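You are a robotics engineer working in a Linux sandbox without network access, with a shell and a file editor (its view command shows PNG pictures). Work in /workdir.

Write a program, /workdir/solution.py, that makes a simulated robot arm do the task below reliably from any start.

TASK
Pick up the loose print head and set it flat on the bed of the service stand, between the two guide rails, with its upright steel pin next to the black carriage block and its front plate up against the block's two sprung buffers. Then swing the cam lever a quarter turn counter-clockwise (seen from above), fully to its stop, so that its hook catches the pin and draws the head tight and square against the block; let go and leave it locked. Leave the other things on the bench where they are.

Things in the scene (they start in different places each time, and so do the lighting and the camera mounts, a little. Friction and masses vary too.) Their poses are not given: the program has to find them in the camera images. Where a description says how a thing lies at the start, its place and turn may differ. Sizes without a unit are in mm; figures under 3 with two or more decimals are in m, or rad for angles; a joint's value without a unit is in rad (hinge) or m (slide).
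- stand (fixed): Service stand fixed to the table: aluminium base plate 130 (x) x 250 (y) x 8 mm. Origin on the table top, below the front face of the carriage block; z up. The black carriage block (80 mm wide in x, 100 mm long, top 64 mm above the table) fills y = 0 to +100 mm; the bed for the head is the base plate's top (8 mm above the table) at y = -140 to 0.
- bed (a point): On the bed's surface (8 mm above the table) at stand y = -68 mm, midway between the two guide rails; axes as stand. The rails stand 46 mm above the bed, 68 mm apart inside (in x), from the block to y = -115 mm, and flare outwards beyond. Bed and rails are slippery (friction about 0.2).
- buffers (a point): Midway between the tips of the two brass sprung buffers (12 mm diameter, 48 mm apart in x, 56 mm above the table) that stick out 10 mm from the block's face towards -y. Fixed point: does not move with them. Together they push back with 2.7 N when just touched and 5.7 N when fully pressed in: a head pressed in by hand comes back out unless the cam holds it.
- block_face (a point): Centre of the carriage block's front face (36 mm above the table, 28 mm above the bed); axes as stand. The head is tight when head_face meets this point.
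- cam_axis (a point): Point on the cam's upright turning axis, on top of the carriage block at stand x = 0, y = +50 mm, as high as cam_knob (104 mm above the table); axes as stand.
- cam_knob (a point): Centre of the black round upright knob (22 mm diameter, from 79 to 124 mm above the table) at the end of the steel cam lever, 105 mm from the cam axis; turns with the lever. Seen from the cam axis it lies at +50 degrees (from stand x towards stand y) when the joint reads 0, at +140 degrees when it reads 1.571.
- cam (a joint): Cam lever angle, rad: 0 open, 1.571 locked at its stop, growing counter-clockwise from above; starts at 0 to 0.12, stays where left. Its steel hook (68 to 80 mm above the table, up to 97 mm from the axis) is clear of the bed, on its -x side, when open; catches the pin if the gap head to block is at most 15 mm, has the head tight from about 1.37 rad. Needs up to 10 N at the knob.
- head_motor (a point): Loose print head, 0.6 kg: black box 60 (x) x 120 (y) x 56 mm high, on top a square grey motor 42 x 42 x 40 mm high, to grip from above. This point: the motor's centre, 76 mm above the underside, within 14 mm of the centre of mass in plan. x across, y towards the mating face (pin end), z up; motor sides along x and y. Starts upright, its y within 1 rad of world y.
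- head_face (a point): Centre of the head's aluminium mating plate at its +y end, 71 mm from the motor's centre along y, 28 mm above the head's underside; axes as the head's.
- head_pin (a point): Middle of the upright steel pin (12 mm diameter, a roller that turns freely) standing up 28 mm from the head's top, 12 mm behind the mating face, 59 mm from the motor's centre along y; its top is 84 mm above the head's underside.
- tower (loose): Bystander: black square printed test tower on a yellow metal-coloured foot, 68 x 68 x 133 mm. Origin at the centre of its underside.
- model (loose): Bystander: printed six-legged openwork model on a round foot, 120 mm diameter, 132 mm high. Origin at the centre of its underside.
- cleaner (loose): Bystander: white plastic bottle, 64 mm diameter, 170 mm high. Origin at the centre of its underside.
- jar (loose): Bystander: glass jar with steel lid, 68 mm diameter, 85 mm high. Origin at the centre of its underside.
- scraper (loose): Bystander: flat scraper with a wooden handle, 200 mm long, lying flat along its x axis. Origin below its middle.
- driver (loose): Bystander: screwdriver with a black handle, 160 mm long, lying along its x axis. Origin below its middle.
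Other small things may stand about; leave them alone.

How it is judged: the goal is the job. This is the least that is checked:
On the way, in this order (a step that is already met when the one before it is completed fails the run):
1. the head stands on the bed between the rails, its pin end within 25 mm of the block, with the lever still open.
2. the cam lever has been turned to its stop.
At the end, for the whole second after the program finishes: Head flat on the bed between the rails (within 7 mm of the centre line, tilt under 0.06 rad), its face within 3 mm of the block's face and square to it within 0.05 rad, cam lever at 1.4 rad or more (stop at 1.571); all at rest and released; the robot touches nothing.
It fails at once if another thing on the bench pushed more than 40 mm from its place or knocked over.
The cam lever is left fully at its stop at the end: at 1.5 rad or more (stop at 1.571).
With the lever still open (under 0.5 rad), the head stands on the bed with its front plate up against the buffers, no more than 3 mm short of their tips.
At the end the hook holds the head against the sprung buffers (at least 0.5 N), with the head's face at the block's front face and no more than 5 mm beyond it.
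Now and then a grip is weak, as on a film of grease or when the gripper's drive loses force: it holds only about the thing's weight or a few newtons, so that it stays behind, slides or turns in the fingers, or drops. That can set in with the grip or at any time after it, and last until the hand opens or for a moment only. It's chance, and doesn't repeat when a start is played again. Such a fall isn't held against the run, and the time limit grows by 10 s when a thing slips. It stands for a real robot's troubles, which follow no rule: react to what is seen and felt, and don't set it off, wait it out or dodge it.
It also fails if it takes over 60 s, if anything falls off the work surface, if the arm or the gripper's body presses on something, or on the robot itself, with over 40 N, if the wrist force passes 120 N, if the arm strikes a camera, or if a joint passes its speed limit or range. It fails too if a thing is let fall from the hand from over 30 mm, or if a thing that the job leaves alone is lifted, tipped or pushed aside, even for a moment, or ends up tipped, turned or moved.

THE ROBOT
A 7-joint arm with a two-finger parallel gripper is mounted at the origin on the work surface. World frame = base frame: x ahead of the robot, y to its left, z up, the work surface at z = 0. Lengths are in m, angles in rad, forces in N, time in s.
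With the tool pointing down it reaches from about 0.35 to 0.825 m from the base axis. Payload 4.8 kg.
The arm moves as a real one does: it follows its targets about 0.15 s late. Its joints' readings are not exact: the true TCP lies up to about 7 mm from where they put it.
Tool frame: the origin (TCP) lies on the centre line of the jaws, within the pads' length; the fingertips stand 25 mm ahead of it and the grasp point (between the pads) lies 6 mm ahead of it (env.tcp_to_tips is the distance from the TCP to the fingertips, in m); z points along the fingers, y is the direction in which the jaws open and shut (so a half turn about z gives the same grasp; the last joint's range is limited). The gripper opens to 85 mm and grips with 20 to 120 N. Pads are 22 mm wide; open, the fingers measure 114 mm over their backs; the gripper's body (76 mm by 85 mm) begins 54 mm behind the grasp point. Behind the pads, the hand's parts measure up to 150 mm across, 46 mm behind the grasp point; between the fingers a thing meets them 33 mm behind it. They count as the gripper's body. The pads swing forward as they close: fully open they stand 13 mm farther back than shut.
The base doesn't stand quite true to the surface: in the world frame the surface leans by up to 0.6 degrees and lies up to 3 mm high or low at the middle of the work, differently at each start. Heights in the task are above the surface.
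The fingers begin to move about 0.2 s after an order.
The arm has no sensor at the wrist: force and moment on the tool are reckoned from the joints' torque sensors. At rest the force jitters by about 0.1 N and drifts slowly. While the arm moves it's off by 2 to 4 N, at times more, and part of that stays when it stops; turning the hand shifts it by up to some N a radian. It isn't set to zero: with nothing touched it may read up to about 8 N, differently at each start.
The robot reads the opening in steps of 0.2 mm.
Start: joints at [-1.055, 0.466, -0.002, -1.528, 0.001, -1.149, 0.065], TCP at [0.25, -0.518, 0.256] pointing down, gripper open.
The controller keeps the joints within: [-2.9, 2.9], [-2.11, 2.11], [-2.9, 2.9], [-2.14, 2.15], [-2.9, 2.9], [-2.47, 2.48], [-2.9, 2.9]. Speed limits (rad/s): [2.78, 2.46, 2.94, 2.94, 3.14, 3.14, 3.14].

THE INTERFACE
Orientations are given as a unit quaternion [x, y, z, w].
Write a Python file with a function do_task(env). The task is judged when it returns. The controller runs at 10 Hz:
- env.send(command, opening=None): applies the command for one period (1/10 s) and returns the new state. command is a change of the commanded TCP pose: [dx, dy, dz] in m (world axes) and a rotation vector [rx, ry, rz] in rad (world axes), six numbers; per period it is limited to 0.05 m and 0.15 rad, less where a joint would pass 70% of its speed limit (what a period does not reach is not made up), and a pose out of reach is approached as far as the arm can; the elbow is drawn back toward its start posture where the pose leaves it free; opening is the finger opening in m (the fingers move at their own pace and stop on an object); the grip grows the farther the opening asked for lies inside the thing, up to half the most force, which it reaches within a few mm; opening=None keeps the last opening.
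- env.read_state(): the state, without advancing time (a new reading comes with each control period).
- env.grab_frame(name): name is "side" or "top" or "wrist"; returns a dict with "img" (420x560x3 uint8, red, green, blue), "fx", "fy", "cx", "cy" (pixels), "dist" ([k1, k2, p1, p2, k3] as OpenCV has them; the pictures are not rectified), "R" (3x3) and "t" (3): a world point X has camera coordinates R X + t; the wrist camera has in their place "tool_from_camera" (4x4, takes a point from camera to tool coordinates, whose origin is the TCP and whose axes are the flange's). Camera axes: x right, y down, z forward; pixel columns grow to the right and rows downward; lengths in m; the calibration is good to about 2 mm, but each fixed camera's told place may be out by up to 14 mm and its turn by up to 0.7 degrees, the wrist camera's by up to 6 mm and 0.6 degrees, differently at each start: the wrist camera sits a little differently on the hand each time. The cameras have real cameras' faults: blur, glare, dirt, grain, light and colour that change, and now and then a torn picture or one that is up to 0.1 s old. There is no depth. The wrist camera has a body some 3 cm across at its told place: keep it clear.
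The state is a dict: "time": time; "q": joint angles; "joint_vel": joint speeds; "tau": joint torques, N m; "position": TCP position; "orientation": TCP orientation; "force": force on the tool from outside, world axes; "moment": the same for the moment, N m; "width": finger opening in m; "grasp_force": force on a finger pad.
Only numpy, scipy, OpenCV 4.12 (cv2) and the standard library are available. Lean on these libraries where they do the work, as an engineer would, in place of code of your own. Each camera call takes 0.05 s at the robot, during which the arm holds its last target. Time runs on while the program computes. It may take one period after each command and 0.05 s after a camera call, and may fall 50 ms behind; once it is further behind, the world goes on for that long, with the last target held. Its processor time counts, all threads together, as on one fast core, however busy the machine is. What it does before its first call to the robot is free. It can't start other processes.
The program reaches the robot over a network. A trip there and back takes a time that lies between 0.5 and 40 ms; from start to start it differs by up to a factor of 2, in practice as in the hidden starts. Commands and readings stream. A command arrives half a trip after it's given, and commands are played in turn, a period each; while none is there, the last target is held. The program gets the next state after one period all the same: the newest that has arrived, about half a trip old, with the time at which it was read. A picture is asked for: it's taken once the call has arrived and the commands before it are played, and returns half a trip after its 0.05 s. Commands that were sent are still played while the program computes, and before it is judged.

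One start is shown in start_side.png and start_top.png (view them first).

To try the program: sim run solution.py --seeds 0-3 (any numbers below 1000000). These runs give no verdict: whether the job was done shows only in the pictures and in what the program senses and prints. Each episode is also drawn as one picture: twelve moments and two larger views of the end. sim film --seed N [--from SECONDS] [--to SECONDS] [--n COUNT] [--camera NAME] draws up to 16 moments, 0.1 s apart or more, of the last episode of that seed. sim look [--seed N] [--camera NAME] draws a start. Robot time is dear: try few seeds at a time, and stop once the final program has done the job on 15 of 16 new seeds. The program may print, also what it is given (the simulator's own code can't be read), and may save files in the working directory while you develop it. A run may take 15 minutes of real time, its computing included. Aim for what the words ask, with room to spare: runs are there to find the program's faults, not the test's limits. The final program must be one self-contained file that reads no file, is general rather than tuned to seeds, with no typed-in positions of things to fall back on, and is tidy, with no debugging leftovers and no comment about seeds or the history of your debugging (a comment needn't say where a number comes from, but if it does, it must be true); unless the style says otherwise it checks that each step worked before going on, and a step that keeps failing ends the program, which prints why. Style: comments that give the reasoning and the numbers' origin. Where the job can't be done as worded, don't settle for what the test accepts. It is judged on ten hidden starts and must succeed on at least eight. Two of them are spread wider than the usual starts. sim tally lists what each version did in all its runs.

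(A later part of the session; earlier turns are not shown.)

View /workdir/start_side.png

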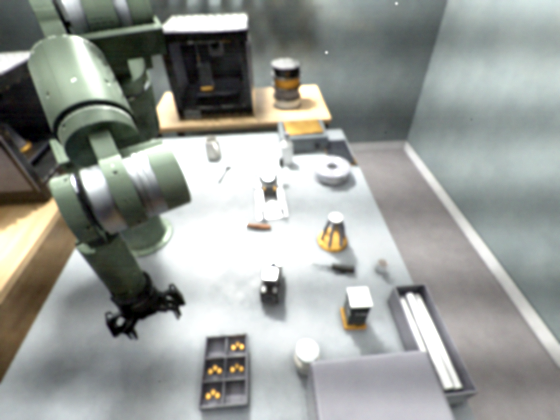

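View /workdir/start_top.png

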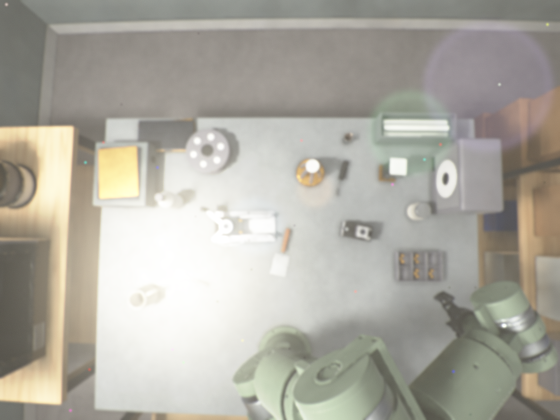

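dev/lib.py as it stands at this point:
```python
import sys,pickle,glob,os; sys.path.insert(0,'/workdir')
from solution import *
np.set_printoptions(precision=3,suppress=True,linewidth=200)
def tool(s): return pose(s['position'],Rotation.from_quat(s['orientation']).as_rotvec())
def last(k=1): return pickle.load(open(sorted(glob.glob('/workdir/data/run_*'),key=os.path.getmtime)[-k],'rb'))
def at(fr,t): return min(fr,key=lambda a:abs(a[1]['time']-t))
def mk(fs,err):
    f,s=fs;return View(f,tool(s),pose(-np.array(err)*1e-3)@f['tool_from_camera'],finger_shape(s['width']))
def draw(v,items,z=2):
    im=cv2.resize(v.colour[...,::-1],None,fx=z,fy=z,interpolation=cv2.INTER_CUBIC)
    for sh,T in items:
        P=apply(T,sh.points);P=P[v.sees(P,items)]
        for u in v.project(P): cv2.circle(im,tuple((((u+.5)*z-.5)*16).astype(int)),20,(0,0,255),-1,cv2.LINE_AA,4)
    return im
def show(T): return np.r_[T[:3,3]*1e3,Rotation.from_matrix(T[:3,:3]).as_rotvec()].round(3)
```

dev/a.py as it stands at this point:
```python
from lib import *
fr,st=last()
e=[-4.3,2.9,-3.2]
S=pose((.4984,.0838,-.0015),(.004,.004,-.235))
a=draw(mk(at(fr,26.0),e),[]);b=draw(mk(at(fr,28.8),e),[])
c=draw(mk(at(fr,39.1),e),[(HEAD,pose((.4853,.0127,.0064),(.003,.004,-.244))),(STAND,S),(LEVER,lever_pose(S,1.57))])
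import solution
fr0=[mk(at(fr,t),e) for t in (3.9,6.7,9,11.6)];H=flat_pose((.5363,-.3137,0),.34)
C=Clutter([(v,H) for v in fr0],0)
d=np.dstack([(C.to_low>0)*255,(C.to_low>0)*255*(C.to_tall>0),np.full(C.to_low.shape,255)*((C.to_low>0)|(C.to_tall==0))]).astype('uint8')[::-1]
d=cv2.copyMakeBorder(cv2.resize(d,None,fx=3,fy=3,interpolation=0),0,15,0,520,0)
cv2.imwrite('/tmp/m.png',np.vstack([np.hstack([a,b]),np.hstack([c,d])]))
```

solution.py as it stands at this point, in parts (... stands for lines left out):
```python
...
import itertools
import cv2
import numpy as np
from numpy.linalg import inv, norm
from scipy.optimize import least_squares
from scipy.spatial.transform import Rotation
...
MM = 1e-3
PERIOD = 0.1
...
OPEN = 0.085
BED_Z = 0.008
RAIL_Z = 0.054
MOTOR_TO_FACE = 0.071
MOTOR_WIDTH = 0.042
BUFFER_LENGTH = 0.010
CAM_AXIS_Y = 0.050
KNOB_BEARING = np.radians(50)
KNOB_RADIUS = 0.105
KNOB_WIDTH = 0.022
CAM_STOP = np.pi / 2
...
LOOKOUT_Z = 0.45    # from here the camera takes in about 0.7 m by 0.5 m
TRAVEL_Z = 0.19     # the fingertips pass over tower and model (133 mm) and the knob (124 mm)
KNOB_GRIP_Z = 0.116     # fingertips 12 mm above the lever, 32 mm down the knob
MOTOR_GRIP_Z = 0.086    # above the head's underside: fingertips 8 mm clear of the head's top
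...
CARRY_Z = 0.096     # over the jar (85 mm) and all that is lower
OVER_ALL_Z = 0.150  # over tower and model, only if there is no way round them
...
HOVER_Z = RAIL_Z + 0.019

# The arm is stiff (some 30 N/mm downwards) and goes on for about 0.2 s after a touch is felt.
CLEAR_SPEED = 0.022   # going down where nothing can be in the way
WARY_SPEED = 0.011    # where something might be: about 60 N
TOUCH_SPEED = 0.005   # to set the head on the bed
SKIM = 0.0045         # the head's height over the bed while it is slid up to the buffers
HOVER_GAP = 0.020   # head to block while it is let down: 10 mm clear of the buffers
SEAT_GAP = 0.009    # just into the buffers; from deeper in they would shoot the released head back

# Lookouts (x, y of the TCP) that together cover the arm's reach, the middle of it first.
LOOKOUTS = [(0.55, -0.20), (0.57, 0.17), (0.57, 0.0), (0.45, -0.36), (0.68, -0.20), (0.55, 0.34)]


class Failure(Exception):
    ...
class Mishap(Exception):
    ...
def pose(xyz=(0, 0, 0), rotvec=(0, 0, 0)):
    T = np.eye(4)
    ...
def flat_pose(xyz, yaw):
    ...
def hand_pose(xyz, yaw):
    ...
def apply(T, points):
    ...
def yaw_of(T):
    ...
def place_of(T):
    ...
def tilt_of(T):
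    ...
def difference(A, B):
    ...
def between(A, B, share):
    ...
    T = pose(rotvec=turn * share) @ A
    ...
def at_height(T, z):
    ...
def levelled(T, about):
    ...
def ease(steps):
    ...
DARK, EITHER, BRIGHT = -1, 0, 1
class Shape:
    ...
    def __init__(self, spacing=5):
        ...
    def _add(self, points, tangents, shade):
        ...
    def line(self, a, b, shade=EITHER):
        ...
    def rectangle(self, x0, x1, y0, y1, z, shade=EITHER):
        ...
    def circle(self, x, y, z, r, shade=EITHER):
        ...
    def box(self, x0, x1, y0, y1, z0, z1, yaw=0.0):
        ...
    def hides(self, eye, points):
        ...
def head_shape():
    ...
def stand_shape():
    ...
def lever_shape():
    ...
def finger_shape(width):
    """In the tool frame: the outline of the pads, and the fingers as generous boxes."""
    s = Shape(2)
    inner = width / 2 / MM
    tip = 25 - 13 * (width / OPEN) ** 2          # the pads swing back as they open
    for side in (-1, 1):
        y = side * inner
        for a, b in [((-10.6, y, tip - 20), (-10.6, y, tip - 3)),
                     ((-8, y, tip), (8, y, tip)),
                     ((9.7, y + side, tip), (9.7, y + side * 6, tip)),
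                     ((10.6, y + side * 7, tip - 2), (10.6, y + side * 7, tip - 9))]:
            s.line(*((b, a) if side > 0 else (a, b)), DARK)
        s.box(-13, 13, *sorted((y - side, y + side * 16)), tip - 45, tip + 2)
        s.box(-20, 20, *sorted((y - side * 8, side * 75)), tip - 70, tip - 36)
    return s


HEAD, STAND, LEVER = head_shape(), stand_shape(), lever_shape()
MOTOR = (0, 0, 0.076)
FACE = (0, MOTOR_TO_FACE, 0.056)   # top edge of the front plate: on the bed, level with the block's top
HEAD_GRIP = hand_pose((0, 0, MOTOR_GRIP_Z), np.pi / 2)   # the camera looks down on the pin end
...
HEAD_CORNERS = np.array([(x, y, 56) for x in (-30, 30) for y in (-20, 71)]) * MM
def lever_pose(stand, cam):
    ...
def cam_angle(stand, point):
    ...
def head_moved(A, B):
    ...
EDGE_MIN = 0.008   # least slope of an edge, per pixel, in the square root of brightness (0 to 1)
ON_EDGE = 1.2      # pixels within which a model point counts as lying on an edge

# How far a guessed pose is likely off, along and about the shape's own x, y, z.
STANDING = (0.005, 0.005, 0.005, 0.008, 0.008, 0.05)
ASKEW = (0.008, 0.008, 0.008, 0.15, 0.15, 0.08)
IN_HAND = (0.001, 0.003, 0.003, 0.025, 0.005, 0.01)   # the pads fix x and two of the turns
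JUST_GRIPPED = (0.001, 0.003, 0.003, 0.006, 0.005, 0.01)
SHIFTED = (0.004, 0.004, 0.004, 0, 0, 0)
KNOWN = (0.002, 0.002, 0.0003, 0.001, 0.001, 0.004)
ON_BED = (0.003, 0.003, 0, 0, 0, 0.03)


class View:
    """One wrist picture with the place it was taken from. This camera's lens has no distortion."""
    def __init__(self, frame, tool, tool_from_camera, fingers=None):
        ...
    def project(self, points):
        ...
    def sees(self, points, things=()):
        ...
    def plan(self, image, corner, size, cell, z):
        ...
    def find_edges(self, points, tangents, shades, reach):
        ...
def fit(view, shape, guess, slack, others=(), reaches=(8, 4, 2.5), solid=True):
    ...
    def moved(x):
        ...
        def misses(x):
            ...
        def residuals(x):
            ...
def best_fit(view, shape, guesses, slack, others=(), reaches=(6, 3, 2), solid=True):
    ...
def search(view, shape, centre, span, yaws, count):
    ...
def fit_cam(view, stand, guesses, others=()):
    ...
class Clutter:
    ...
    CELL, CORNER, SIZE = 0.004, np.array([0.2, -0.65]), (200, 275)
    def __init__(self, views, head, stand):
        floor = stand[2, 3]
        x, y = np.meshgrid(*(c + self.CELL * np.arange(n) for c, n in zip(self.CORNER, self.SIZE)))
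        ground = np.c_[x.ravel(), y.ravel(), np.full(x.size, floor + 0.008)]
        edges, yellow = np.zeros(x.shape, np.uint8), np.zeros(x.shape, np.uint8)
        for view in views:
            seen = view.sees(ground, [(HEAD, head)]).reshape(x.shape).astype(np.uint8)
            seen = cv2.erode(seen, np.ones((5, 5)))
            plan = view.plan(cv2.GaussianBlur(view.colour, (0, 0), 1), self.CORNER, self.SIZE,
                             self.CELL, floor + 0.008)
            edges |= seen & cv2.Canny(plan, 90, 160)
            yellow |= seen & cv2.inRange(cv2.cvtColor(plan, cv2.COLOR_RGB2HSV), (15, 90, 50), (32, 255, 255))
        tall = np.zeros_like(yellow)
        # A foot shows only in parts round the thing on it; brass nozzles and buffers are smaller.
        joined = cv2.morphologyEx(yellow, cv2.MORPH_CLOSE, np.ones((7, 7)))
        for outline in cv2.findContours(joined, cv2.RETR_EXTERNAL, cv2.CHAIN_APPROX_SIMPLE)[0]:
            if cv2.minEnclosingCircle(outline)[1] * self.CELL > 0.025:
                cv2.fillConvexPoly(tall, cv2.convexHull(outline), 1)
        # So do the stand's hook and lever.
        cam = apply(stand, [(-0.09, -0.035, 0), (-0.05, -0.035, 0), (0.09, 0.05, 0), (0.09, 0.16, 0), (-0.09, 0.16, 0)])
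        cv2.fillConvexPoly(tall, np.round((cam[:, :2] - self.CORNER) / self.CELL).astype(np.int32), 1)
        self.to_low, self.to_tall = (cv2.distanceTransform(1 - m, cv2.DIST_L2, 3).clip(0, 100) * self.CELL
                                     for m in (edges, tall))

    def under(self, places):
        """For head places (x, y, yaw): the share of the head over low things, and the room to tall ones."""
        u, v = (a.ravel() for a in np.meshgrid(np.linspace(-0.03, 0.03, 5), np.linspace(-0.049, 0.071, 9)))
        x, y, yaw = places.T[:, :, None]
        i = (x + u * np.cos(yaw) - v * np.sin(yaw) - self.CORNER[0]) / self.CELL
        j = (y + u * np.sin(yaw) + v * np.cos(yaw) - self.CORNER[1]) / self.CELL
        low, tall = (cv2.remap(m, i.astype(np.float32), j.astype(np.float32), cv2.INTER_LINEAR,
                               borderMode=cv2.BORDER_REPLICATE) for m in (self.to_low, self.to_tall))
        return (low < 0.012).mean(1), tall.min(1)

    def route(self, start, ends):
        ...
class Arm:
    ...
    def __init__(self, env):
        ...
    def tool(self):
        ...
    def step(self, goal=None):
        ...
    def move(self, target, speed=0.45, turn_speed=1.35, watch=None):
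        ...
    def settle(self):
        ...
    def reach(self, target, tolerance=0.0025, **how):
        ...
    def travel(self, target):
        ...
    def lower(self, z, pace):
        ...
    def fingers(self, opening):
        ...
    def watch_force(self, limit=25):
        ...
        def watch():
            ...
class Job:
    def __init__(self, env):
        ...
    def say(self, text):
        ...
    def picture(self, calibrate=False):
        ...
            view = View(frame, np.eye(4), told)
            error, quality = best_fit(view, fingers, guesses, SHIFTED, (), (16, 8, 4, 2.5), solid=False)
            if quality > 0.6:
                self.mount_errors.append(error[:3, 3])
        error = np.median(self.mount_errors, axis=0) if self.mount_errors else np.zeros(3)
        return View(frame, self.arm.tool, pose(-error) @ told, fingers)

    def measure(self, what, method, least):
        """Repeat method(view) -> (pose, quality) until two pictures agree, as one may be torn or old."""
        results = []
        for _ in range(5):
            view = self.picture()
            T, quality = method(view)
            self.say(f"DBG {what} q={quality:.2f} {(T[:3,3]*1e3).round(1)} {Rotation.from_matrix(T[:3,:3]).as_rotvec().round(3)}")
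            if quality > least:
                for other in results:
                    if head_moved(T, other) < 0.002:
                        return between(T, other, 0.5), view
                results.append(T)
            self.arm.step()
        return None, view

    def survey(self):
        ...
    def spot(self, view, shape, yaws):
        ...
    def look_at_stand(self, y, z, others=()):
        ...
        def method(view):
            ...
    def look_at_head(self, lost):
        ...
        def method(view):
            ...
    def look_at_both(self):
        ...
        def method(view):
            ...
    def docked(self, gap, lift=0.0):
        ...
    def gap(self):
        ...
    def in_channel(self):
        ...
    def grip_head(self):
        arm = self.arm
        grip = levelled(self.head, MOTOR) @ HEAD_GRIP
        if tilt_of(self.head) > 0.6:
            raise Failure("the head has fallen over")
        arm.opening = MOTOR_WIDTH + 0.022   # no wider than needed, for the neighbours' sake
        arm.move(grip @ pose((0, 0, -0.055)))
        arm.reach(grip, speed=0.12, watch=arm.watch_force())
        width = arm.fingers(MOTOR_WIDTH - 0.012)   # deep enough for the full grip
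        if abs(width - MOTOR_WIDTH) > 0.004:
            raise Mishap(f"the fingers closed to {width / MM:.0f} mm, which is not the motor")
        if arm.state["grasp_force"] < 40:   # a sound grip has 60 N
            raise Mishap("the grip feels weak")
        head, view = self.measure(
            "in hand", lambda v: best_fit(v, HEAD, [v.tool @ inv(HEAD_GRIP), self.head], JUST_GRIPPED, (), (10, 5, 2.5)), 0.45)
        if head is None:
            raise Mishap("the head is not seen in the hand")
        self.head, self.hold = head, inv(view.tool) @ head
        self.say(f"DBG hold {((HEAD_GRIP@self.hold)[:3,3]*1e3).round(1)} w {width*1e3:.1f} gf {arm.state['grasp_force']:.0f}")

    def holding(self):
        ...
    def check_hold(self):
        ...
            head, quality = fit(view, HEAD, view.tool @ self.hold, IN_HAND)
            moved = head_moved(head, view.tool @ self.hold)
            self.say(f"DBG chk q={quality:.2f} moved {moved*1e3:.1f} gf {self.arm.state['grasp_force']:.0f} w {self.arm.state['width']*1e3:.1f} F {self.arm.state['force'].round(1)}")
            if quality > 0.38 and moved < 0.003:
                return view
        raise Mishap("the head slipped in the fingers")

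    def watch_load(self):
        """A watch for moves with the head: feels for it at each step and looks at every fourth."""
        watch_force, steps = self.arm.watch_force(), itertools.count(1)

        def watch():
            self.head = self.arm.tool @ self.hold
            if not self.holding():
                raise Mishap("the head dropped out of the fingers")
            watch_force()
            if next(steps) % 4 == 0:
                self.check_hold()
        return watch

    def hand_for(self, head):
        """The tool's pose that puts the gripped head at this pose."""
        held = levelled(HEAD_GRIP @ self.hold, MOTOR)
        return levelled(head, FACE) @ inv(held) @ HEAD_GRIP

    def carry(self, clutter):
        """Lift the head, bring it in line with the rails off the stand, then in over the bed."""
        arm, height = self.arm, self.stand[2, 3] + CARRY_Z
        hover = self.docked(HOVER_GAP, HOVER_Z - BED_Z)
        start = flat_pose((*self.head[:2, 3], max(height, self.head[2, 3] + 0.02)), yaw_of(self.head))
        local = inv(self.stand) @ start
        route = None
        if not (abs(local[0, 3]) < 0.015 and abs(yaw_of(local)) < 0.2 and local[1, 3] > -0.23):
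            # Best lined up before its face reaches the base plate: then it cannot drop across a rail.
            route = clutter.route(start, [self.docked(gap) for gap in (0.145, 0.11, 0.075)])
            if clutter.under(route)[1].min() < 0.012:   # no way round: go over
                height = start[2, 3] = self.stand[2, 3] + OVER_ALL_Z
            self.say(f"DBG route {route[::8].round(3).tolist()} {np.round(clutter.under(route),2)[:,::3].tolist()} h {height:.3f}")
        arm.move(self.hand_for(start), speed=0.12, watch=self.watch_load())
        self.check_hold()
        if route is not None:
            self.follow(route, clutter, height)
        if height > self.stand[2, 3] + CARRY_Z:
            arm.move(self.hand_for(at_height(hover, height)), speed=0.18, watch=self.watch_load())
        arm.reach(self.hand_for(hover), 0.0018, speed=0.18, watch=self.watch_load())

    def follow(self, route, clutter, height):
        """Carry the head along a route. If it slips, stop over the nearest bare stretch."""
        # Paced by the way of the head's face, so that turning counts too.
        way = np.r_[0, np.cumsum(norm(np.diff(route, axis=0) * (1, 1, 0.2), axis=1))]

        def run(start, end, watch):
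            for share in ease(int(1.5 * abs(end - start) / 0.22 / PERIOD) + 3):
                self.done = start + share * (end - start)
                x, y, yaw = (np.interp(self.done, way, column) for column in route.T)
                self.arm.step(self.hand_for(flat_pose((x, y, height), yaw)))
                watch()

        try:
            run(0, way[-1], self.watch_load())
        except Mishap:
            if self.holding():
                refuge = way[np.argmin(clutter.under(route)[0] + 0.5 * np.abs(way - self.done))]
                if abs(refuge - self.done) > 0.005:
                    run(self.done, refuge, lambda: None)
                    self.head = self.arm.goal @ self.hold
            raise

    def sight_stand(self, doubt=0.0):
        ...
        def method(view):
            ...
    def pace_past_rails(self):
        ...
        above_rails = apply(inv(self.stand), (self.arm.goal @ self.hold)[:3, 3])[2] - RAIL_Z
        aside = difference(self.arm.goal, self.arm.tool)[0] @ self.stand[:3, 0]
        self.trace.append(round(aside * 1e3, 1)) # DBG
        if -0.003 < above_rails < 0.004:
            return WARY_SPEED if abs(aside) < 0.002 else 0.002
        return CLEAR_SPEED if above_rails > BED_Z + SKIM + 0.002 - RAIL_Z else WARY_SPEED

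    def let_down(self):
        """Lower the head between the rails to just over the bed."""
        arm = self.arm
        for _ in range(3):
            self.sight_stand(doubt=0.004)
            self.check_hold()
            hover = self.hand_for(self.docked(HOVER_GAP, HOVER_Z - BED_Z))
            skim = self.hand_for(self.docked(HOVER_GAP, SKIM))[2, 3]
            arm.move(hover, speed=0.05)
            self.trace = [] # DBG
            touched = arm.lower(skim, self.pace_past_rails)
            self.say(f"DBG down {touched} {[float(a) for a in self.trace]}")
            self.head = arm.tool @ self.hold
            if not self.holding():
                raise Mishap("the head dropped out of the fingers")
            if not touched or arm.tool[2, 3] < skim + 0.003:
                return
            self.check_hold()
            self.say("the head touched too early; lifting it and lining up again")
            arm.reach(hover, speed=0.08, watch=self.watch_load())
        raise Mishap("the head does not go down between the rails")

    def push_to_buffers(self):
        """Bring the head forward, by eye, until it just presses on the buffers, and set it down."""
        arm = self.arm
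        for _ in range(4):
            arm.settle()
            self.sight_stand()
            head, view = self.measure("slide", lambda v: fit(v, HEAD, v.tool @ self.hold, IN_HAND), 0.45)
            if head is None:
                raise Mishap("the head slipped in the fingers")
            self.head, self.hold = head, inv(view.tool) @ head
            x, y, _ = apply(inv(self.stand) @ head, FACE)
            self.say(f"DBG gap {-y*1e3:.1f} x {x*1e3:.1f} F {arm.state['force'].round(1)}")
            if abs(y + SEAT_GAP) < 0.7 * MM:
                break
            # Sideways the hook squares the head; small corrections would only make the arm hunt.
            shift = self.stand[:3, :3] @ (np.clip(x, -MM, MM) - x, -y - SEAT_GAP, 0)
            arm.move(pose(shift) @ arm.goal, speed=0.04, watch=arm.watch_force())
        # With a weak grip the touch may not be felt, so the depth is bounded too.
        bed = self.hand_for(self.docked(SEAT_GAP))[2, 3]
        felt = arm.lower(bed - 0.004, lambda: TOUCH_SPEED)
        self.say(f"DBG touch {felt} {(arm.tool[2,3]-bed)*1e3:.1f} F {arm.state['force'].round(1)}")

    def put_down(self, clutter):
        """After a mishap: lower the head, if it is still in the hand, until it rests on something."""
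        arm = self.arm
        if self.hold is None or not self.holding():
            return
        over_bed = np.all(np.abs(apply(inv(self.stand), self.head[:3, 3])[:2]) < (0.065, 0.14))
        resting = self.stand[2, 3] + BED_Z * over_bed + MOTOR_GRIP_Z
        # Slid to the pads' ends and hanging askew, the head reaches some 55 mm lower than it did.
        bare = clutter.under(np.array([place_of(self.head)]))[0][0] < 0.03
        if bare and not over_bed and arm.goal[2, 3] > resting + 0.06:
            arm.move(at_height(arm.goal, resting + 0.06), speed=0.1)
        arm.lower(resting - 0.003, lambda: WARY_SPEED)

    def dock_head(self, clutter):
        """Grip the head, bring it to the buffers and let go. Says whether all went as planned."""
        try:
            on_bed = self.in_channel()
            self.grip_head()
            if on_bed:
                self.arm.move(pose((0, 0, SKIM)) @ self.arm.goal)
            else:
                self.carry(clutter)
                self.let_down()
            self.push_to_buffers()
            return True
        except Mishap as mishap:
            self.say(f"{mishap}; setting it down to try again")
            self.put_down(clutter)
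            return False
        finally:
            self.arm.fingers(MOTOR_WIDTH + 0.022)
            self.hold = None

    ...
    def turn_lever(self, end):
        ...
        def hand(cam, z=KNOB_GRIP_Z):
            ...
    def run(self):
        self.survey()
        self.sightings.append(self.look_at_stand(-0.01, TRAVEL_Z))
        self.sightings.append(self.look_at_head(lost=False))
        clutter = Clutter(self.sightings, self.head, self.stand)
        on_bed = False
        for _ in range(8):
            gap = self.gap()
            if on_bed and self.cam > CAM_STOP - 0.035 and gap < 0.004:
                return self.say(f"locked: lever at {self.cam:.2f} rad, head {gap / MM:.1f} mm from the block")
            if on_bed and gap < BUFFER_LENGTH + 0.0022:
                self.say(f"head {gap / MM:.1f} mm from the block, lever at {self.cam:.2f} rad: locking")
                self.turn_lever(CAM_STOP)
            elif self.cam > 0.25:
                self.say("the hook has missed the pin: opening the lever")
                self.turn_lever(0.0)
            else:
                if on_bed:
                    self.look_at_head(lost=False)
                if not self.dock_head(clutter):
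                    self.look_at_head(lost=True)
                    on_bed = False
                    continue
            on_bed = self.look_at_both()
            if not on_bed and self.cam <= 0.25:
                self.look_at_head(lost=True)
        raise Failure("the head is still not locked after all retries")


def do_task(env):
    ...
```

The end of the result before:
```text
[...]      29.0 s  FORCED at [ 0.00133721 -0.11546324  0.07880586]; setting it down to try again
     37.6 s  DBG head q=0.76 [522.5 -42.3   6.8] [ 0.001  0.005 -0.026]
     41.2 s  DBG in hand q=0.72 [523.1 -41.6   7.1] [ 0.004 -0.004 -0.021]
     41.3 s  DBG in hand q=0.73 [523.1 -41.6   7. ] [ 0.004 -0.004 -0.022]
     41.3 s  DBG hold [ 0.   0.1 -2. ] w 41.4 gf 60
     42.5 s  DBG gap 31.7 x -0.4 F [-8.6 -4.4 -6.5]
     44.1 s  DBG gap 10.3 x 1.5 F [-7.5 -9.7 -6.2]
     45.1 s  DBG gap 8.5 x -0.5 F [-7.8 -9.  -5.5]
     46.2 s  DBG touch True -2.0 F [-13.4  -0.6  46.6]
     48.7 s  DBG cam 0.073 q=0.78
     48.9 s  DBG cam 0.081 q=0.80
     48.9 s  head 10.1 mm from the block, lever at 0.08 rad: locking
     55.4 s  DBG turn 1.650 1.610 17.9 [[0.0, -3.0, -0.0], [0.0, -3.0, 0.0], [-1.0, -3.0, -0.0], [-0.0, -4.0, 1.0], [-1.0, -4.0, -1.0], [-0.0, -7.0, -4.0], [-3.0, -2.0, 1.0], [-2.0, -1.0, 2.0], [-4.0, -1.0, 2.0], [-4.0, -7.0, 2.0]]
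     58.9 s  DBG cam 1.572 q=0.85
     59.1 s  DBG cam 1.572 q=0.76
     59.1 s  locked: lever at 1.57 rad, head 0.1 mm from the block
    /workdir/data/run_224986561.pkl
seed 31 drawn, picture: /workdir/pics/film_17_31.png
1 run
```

```bash
cd /workdir; cat > dev/c.py <<'E'
from lib import *
ims=[]
for k in range(1,11):
    fr,st=last(k)
    a=[]
    for t in (3.8,6.6):
        im=at(fr,t)[0]['img'];b=cv2.GaussianBlur(im,(0,0),1).astype(np.float32);m=np.median(b.reshape(-1,3),0);b*=m.mean()/m
        h=cv2.cvtColor(b/255,cv2.COLOR_RGB2HSV);M=((h[...,1]>.3)&(h[...,2]>.12)).astype('uint8')
        n,l,s,c=cv2.connectedComponentsWithStats(M);o=im[...,::-1].copy()
        for i in range(1,n):
            if s[i,4]>120: cv2.putText(o,'%d %d %d'%tuple(np.percentile(h[...,0][l==i],(5,50,95))),(int(c[i,0])-60,int(c[i,1])+30),0,.7,(0,0,255),2)
        a.append(cv2.resize(o,None,fx=.75,fy=.75))
    ims.append(np.vstack(a[::-1]))
cv2.imwrite('/tmp/m.png',np.vstack([np.hstack(ims[:5]),np.hstack(ims[5:])]))
E
python3 dev/c.py
```

View /tmp/m.png

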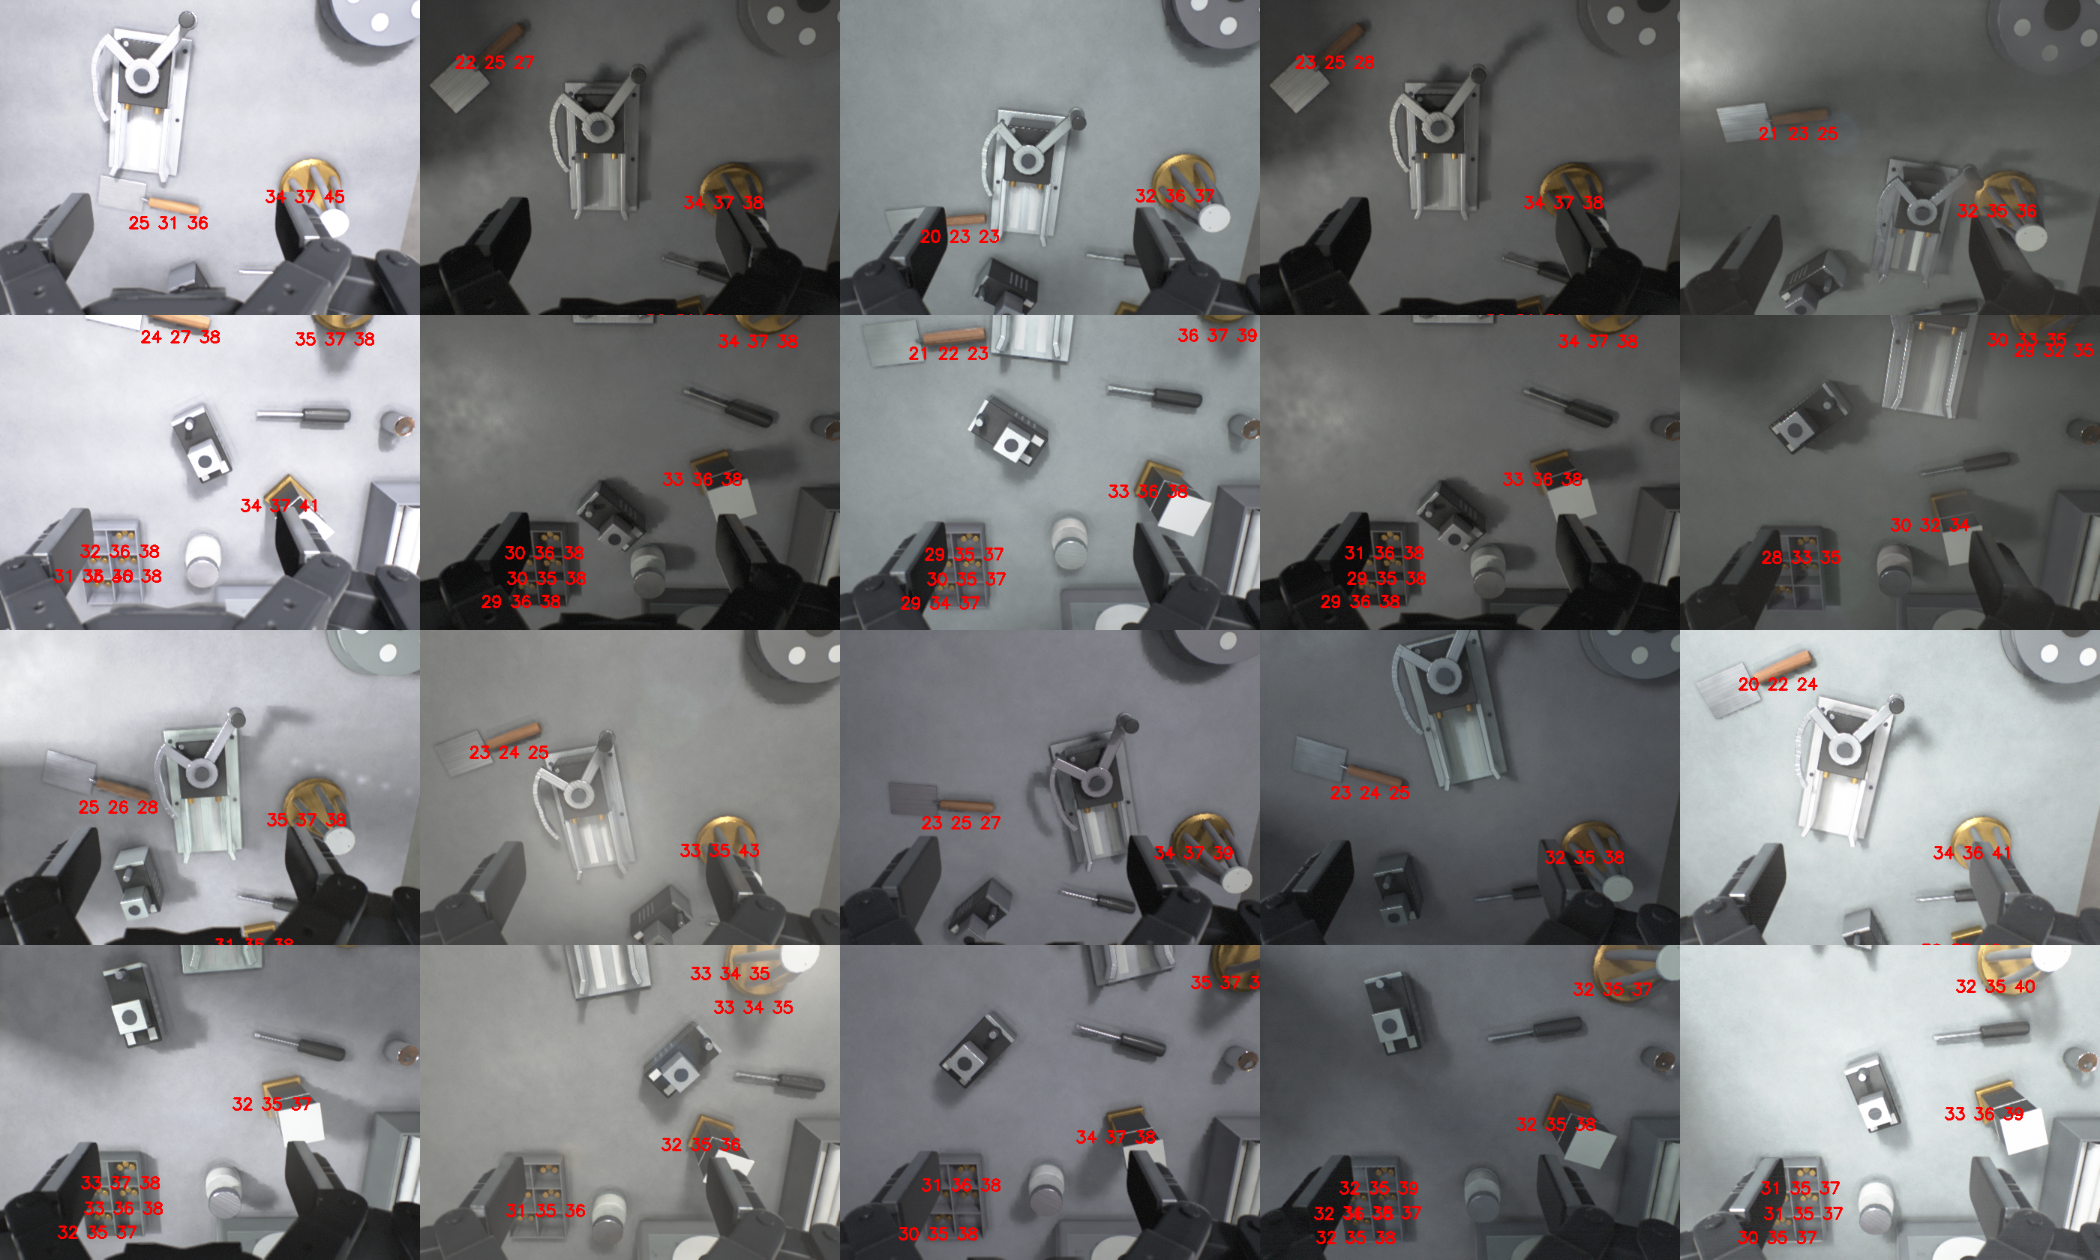

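```bash
cd /workdir; python3 - <<'E'
s=open('solution.py').read()
def rep(a,b):
    global s
    assert s.count(a)==1,(s.count(a),a)
    s=s.replace(a,b)
def block(a,b,new):
    global s
    i=s.index(a);j=s.index(b,i);s=s[:i]+new+s[j:]
rep('''tip - 70, tip - 36)
''','''tip - 70, tip - 34)
    s.box(-42, 42, -46, 46, -110, -44)            # the palm
''')
block("        edges, yellow = np.zeros","        # So do the stand","""        edges, tall = np.zeros(x.shape, np.uint8), np.zeros(x.shape, np.uint8)
        for view in views:
            seen = view.sees(ground, [(HEAD, head)]).reshape(x.shape)
            seen = cv2.erode(seen.astype(np.uint8), np.ones((5, 5)))
            plan = view.plan(cv2.GaussianBlur(view.colour, (0, 0), 1), self.CORNER, self.SIZE,
                             self.CELL, floor + 0.008)
            # The grey table fills most of the picture, and so tells the light's strength and colour.
            balanced = np.float32(plan * 0.5 / np.median(view.colour[::4, ::4], axis=(0, 1)))
            edges |= seen & cv2.Canny(cv2.convertScaleAbs(balanced, alpha=255), 90, 160)
            hue, saturation, value = cv2.split(cv2.cvtColor(balanced, cv2.COLOR_RGB2HSV))
            warm = seen & (hue > 12) & (hue < 60) & (saturation > 0.25) & (value > 0.15)
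            count, labels = cv2.connectedComponents(cv2.morphologyEx(warm, cv2.MORPH_CLOSE, np.ones((3, 3))))
            for patch in (labels == k for k in range(1, count)):
                # Brass nozzles and buffers are smaller. The feet measured 32 to 38 degrees of hue,
                # the scraper's wood 20 to 28 where it was not overexposed.
                outline = cv2.convexHull(cv2.findNonZero(patch.astype(np.uint8)))
                hues = hue[patch & (plan.max(2) < 245)]
                if cv2.minEnclosingCircle(outline)[1] * self.CELL > 0.025 and hues.size and np.median(hues) > 30:
                    cv2.fillConvexPoly(tall, outline, 1)
        # Where the head itself stands there is nothing else, whatever its shadow suggests.
        cv2.fillConvexPoly(edges, self.cells(head, [(-45, -64), (45, -64), (45, 86), (-45, 86)]), 0)
""")
block("        # So do the stand","        self.to_low, self.to_tall =","""        # The stand's hook and lever are as high as the carried head, too.
        cv2.fillConvexPoly(tall, self.cells(stand, [(-90, -35), (-50, -35), (90, 50), (90, 160), (-90, 160)]), 1)
""")
rep("    def under(self",'''    def cells(self, T, outline):
        """The map's cells for an outline given in mm in the frame T."""
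        points = apply(T, np.pad(outline, ((0, 0), (0, 1))) * MM)[:, :2]
        return np.round((points - self.CORNER) / self.CELL).astype(np.int32)

    def under(self''')
block("    def carry(self","    def follow",'''    def in_line(self):
        """Whether the head is on the line of the rails, and over the stand or just short of it."""
        T = inv(self.stand) @ self.head
        return abs(T[0, 3]) < 0.012 and abs(yaw_of(T)) < 0.15 and -0.23 < T[1, 3] < -0.06

    def carry(self, clutter):
        """Lift the head and bring it in line with the rails."""
        floor = self.stand[2, 3]
        route, height = None, floor + HOVER_Z
        if not self.in_line():
            # Best lined up before its face reaches the base plate: then it cannot drop across a rail.
            route = clutter.route(self.head, [self.docked(gap) for gap in (0.145, 0.11, 0.075)])
            height = floor + (CARRY_Z if clutter.under(route)[1].min() > 0.012 else OVER_ALL_Z)
            self.say(f"DBG route {route[::8].round(3).tolist()} {np.round(clutter.under(route),2)[:,::3].tolist()} h {height:.3f}")
        lifted = flat_pose((*self.head[:2, 3], height), yaw_of(self.head))
        self.arm.move(self.hand_for(lifted), speed=0.15, watch=self.watch_load())
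        self.check_hold()
        if route is not None:
            self.follow(route, clutter, height)

''')
block("    def let_down","    def push_to_buffers",'''    def let_down(self):
        """Bring the lined-up head in over the bed and lower it between the rails to just above it."""
        arm = self.arm
        hover = self.hand_for(self.docked(HOVER_GAP, HOVER_Z - BED_Z))
        # Rise before going forward, or go forward before sinking from high up: never cut a corner.
        if arm.goal[2, 3] < hover[2, 3] - 0.005:
            arm.move(at_height(arm.goal, hover[2, 3]), speed=0.1, watch=self.watch_load())
        elif arm.goal[2, 3] > hover[2, 3] + 0.04:
            arm.move(at_height(hover, arm.goal[2, 3]), speed=0.18, watch=self.watch_load())
        arm.reach(hover, 0.0018, speed=0.18, watch=self.watch_load())
        self.sight_stand(doubt=0.004)
        self.check_hold()
        arm.move(self.hand_for(self.docked(HOVER_GAP, HOVER_Z - BED_Z)), speed=0.05)
        skim = self.hand_for(self.docked(HOVER_GAP, SKIM))[2, 3]
        self.trace = [] # DBG
        touched = arm.lower(skim, self.pace_past_rails)
        self.say(f"DBG down {touched} {max(np.abs(self.trace[9:]))}")
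        self.head = arm.tool @ self.hold
        if not self.holding():
            raise Mishap("the head dropped out of the fingers")
        if touched and arm.tool[2, 3] > skim + 0.003:
            raise Mishap("the head touched something before the bed")

    def insert(self):
        """From in line with the rails to the buffers.

        After a brief slip it goes on with the new hold: the bed is the best place to set the head down.
        """
        for tries_left in (2, 1, 0):
            try:
                self.let_down()
                return self.push_to_buffers()
            except Mishap as mishap:
                if not tries_left or not self.find_hold():
                    raise
                self.say(f"{mishap}; it is still held, lining it up again")

''')
rep("    def watch_load(self):",'''    def find_hold(self):
        """After a slip, measure anew how the head sits in the hand. Says whether it is held still."""
        self.arm.settle()
        if not self.holding():
            return False
        # It can only slide down between the pads and swing about the line through them.
        pads = np.array((0, 0, 0.08))
        slips = [pose(pads, (swing, 0, 0)) @ pose(-pads - (0, 0, slide))
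                 for slide in (0, 0.007, 0.014) for swing in (-0.24, -0.12, 0, 0.12, 0.24)]
        best = [self.hold @ slip for slip in slips]

        def method(view):
            head, quality = best_fit(view, HEAD, [view.tool @ hold for hold in best], SLIPPED, (), (14, 7, 3))
            if quality > 0.55:
                best[:] = [inv(view.tool) @ head]
            return head, quality

        head, view = self.measure("refit", method, 0.55, tries=3)
        if head is None:
            return False
        self.head, self.hold = head, inv(view.tool) @ head
        self.say(f"DBG new hold {((HEAD_GRIP@self.hold)[:3,3]*1e3).round(1)} {tilt_of(HEAD_GRIP@self.hold):.3f}")
        return self.arm.state["grasp_force"] > FIRM

    def watch_load(self):''')
rep("def measure(self, what, method, least):","def measure(self, what, method, least, tries=5):")
rep("        for _ in range(5):\n            view = self.picture()","        for _ in range(tries):\n            view = self.picture()")
rep("""self.say(f"DBG {what} q={quality:.2f} {(T[:3,3]*1e3).round(1)} {Rotation.from_matrix(T[:3,:3]).as_rotvec().round(3)}")""","""self.say(f"DBG {what} q={quality:.2f} {T is not None and ((T[:3,3]*1e3).round(1), Rotation.from_matrix(T[:3,:3]).as_rotvec().round(3))}")""")
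rep("SHIFTED = (","SLIPPED = (0.001, 0.006, 0.006, 0.1, 0.005, 0.01)\nSHIFTED = (")
rep('''< 40:   # a sound grip has 60 N''','< FIRM:')
rep("HOVER_GAP = ","FIRM = 40           # least pad force, N, of a sound grip; the full grip is 60\nHOVER_GAP = ")
block("        over_bed = np.all","    def dock_head",'''        known = self.find_hold()
        over_stand = np.all(np.abs(apply(inv(self.stand), self.head[:3, 3])[:2]) < (0.065, 0.14))
        floor = self.stand[2, 3] + BED_Z * over_stand
        level = flat_pose((*self.head[:2, 3], floor), yaw_of(self.head))
        if clutter.under(place_of(level)[None])[0][0] < 0.05 and not over_stand:
            # Over the bare table most of the way can go fast. If the hold is not known, the head may
            # have slid to the pads' ends and hang askew, some 55 mm lower than it did.
            near = self.hand_for(pose((0, 0, 0.012)) @ level) if known else at_height(arm.goal, floor + MOTOR_GRIP_Z + 0.06)
            if near[2, 3] < arm.goal[2, 3]:
                arm.move(near, speed=0.1)
        if self.holding():
            arm.lower(floor + MOTOR_GRIP_Z - 0.003, lambda: WARY_SPEED)

''')
rep('''            if on_bed:
                self.arm.move(pose((0, 0, SKIM)) @ self.arm.goal)
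            else:
                self.carry(clutter)
                self.let_down()
            self.push_to_buffers()
''','''            if on_bed:
                self.arm.move(pose((0, 0, SKIM)) @ self.arm.goal)
                self.push_to_buffers()
            else:
                self.carry(clutter)
                self.insert()
''')
open('solution.py','w').write(s)
E
cat > dev/c.py <<'E'
from lib import *
import time,re
ims=[]
for k in range(1,11):
    fr,st=last(k)
    f,s=fr[0];v=View(f,np.eye(4),f['tool_from_camera'])
    e=best_fit(v,finger_shape(s['width']),[pose((x,y,0)) for x in (-.004,.002) for y in (-.003,.003)],SHIFTED,(),(16,8,4,2.5),False)[0][:3,3]*1e3
    n=[i for i,(f,s) in enumerate(fr) if s['width']<.07][0]
    V=[mk(a,e) for a in fr[1:n]];hi=[v for v in V if v.tool[2,3]>.4];V=hi+[V[len(hi)+1],V[-1]]
    H=best_fit(V[-1],HEAD,search(V[-1],HEAD,(*V[-1].tool[:2,3],0),.02,[yaw_of(V[-1].tool)-np.pi/2],1),STANDING)[0]
    S=best_fit(V[1],STAND,search(V[1],STAND,(.57,.1,0),.3,np.arange(-.5,.5,.05),2),STANDING)[0]
    t=time.time();C=Clutter(V,H,S);t1=time.time();R=C.route(H,[S@pose((0,-.071-g,0)) for g in (.145,.11,.075)]);print(t1-t,time.time()-t1)
    d=np.dstack([(C.to_low>0)*255,(C.to_low>0)*255*(C.to_tall>0),np.full(C.to_low.shape,255)*((C.to_low>0)|(C.to_tall==0))]).astype('uint8')
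    d=cv2.resize(d,None,fx=2,fy=2,interpolation=0)
    for p in R[::6]: cv2.polylines(d,[2*C.cells(flat_pose((*p[:2],0),p[2]),[(-30,-49),(30,-49),(30,71),(-30,71)])],True,(0,160,0))
    ims.append(d[::-1])
cv2.imwrite('/tmp/m.png',np.vstack([np.hstack(ims[:5]),np.hstack(ims[5:])]))
E
python3 dev/c.py
```

View /tmp/m.png

```text
0.3009192943572998 0.02758312225341797
0.28093552589416504 0.027922391891479492
0.24331045150756836 0.026689767837524414
0.4432957172393799 0.03300952911376953
Traceback (most recent call last):
  File "/workdir/dev/c.py", line 12, in <module>
    t=time.time();C=Clutter(V,H,S);t1=time.time();R=C.route(H,[S@pose((0,-.071-g,0)) for g in (.145,.11,.075)]);print(t1-t,time.time()-t1)
                    ~~~~~~~^^^^^^^
  File "/workdir/solution.py", line 452, in __init__
    floor = stand[2, 3]
            ~~~~~^^^^^^
TypeError: 'NoneType' object is not subscriptable
```

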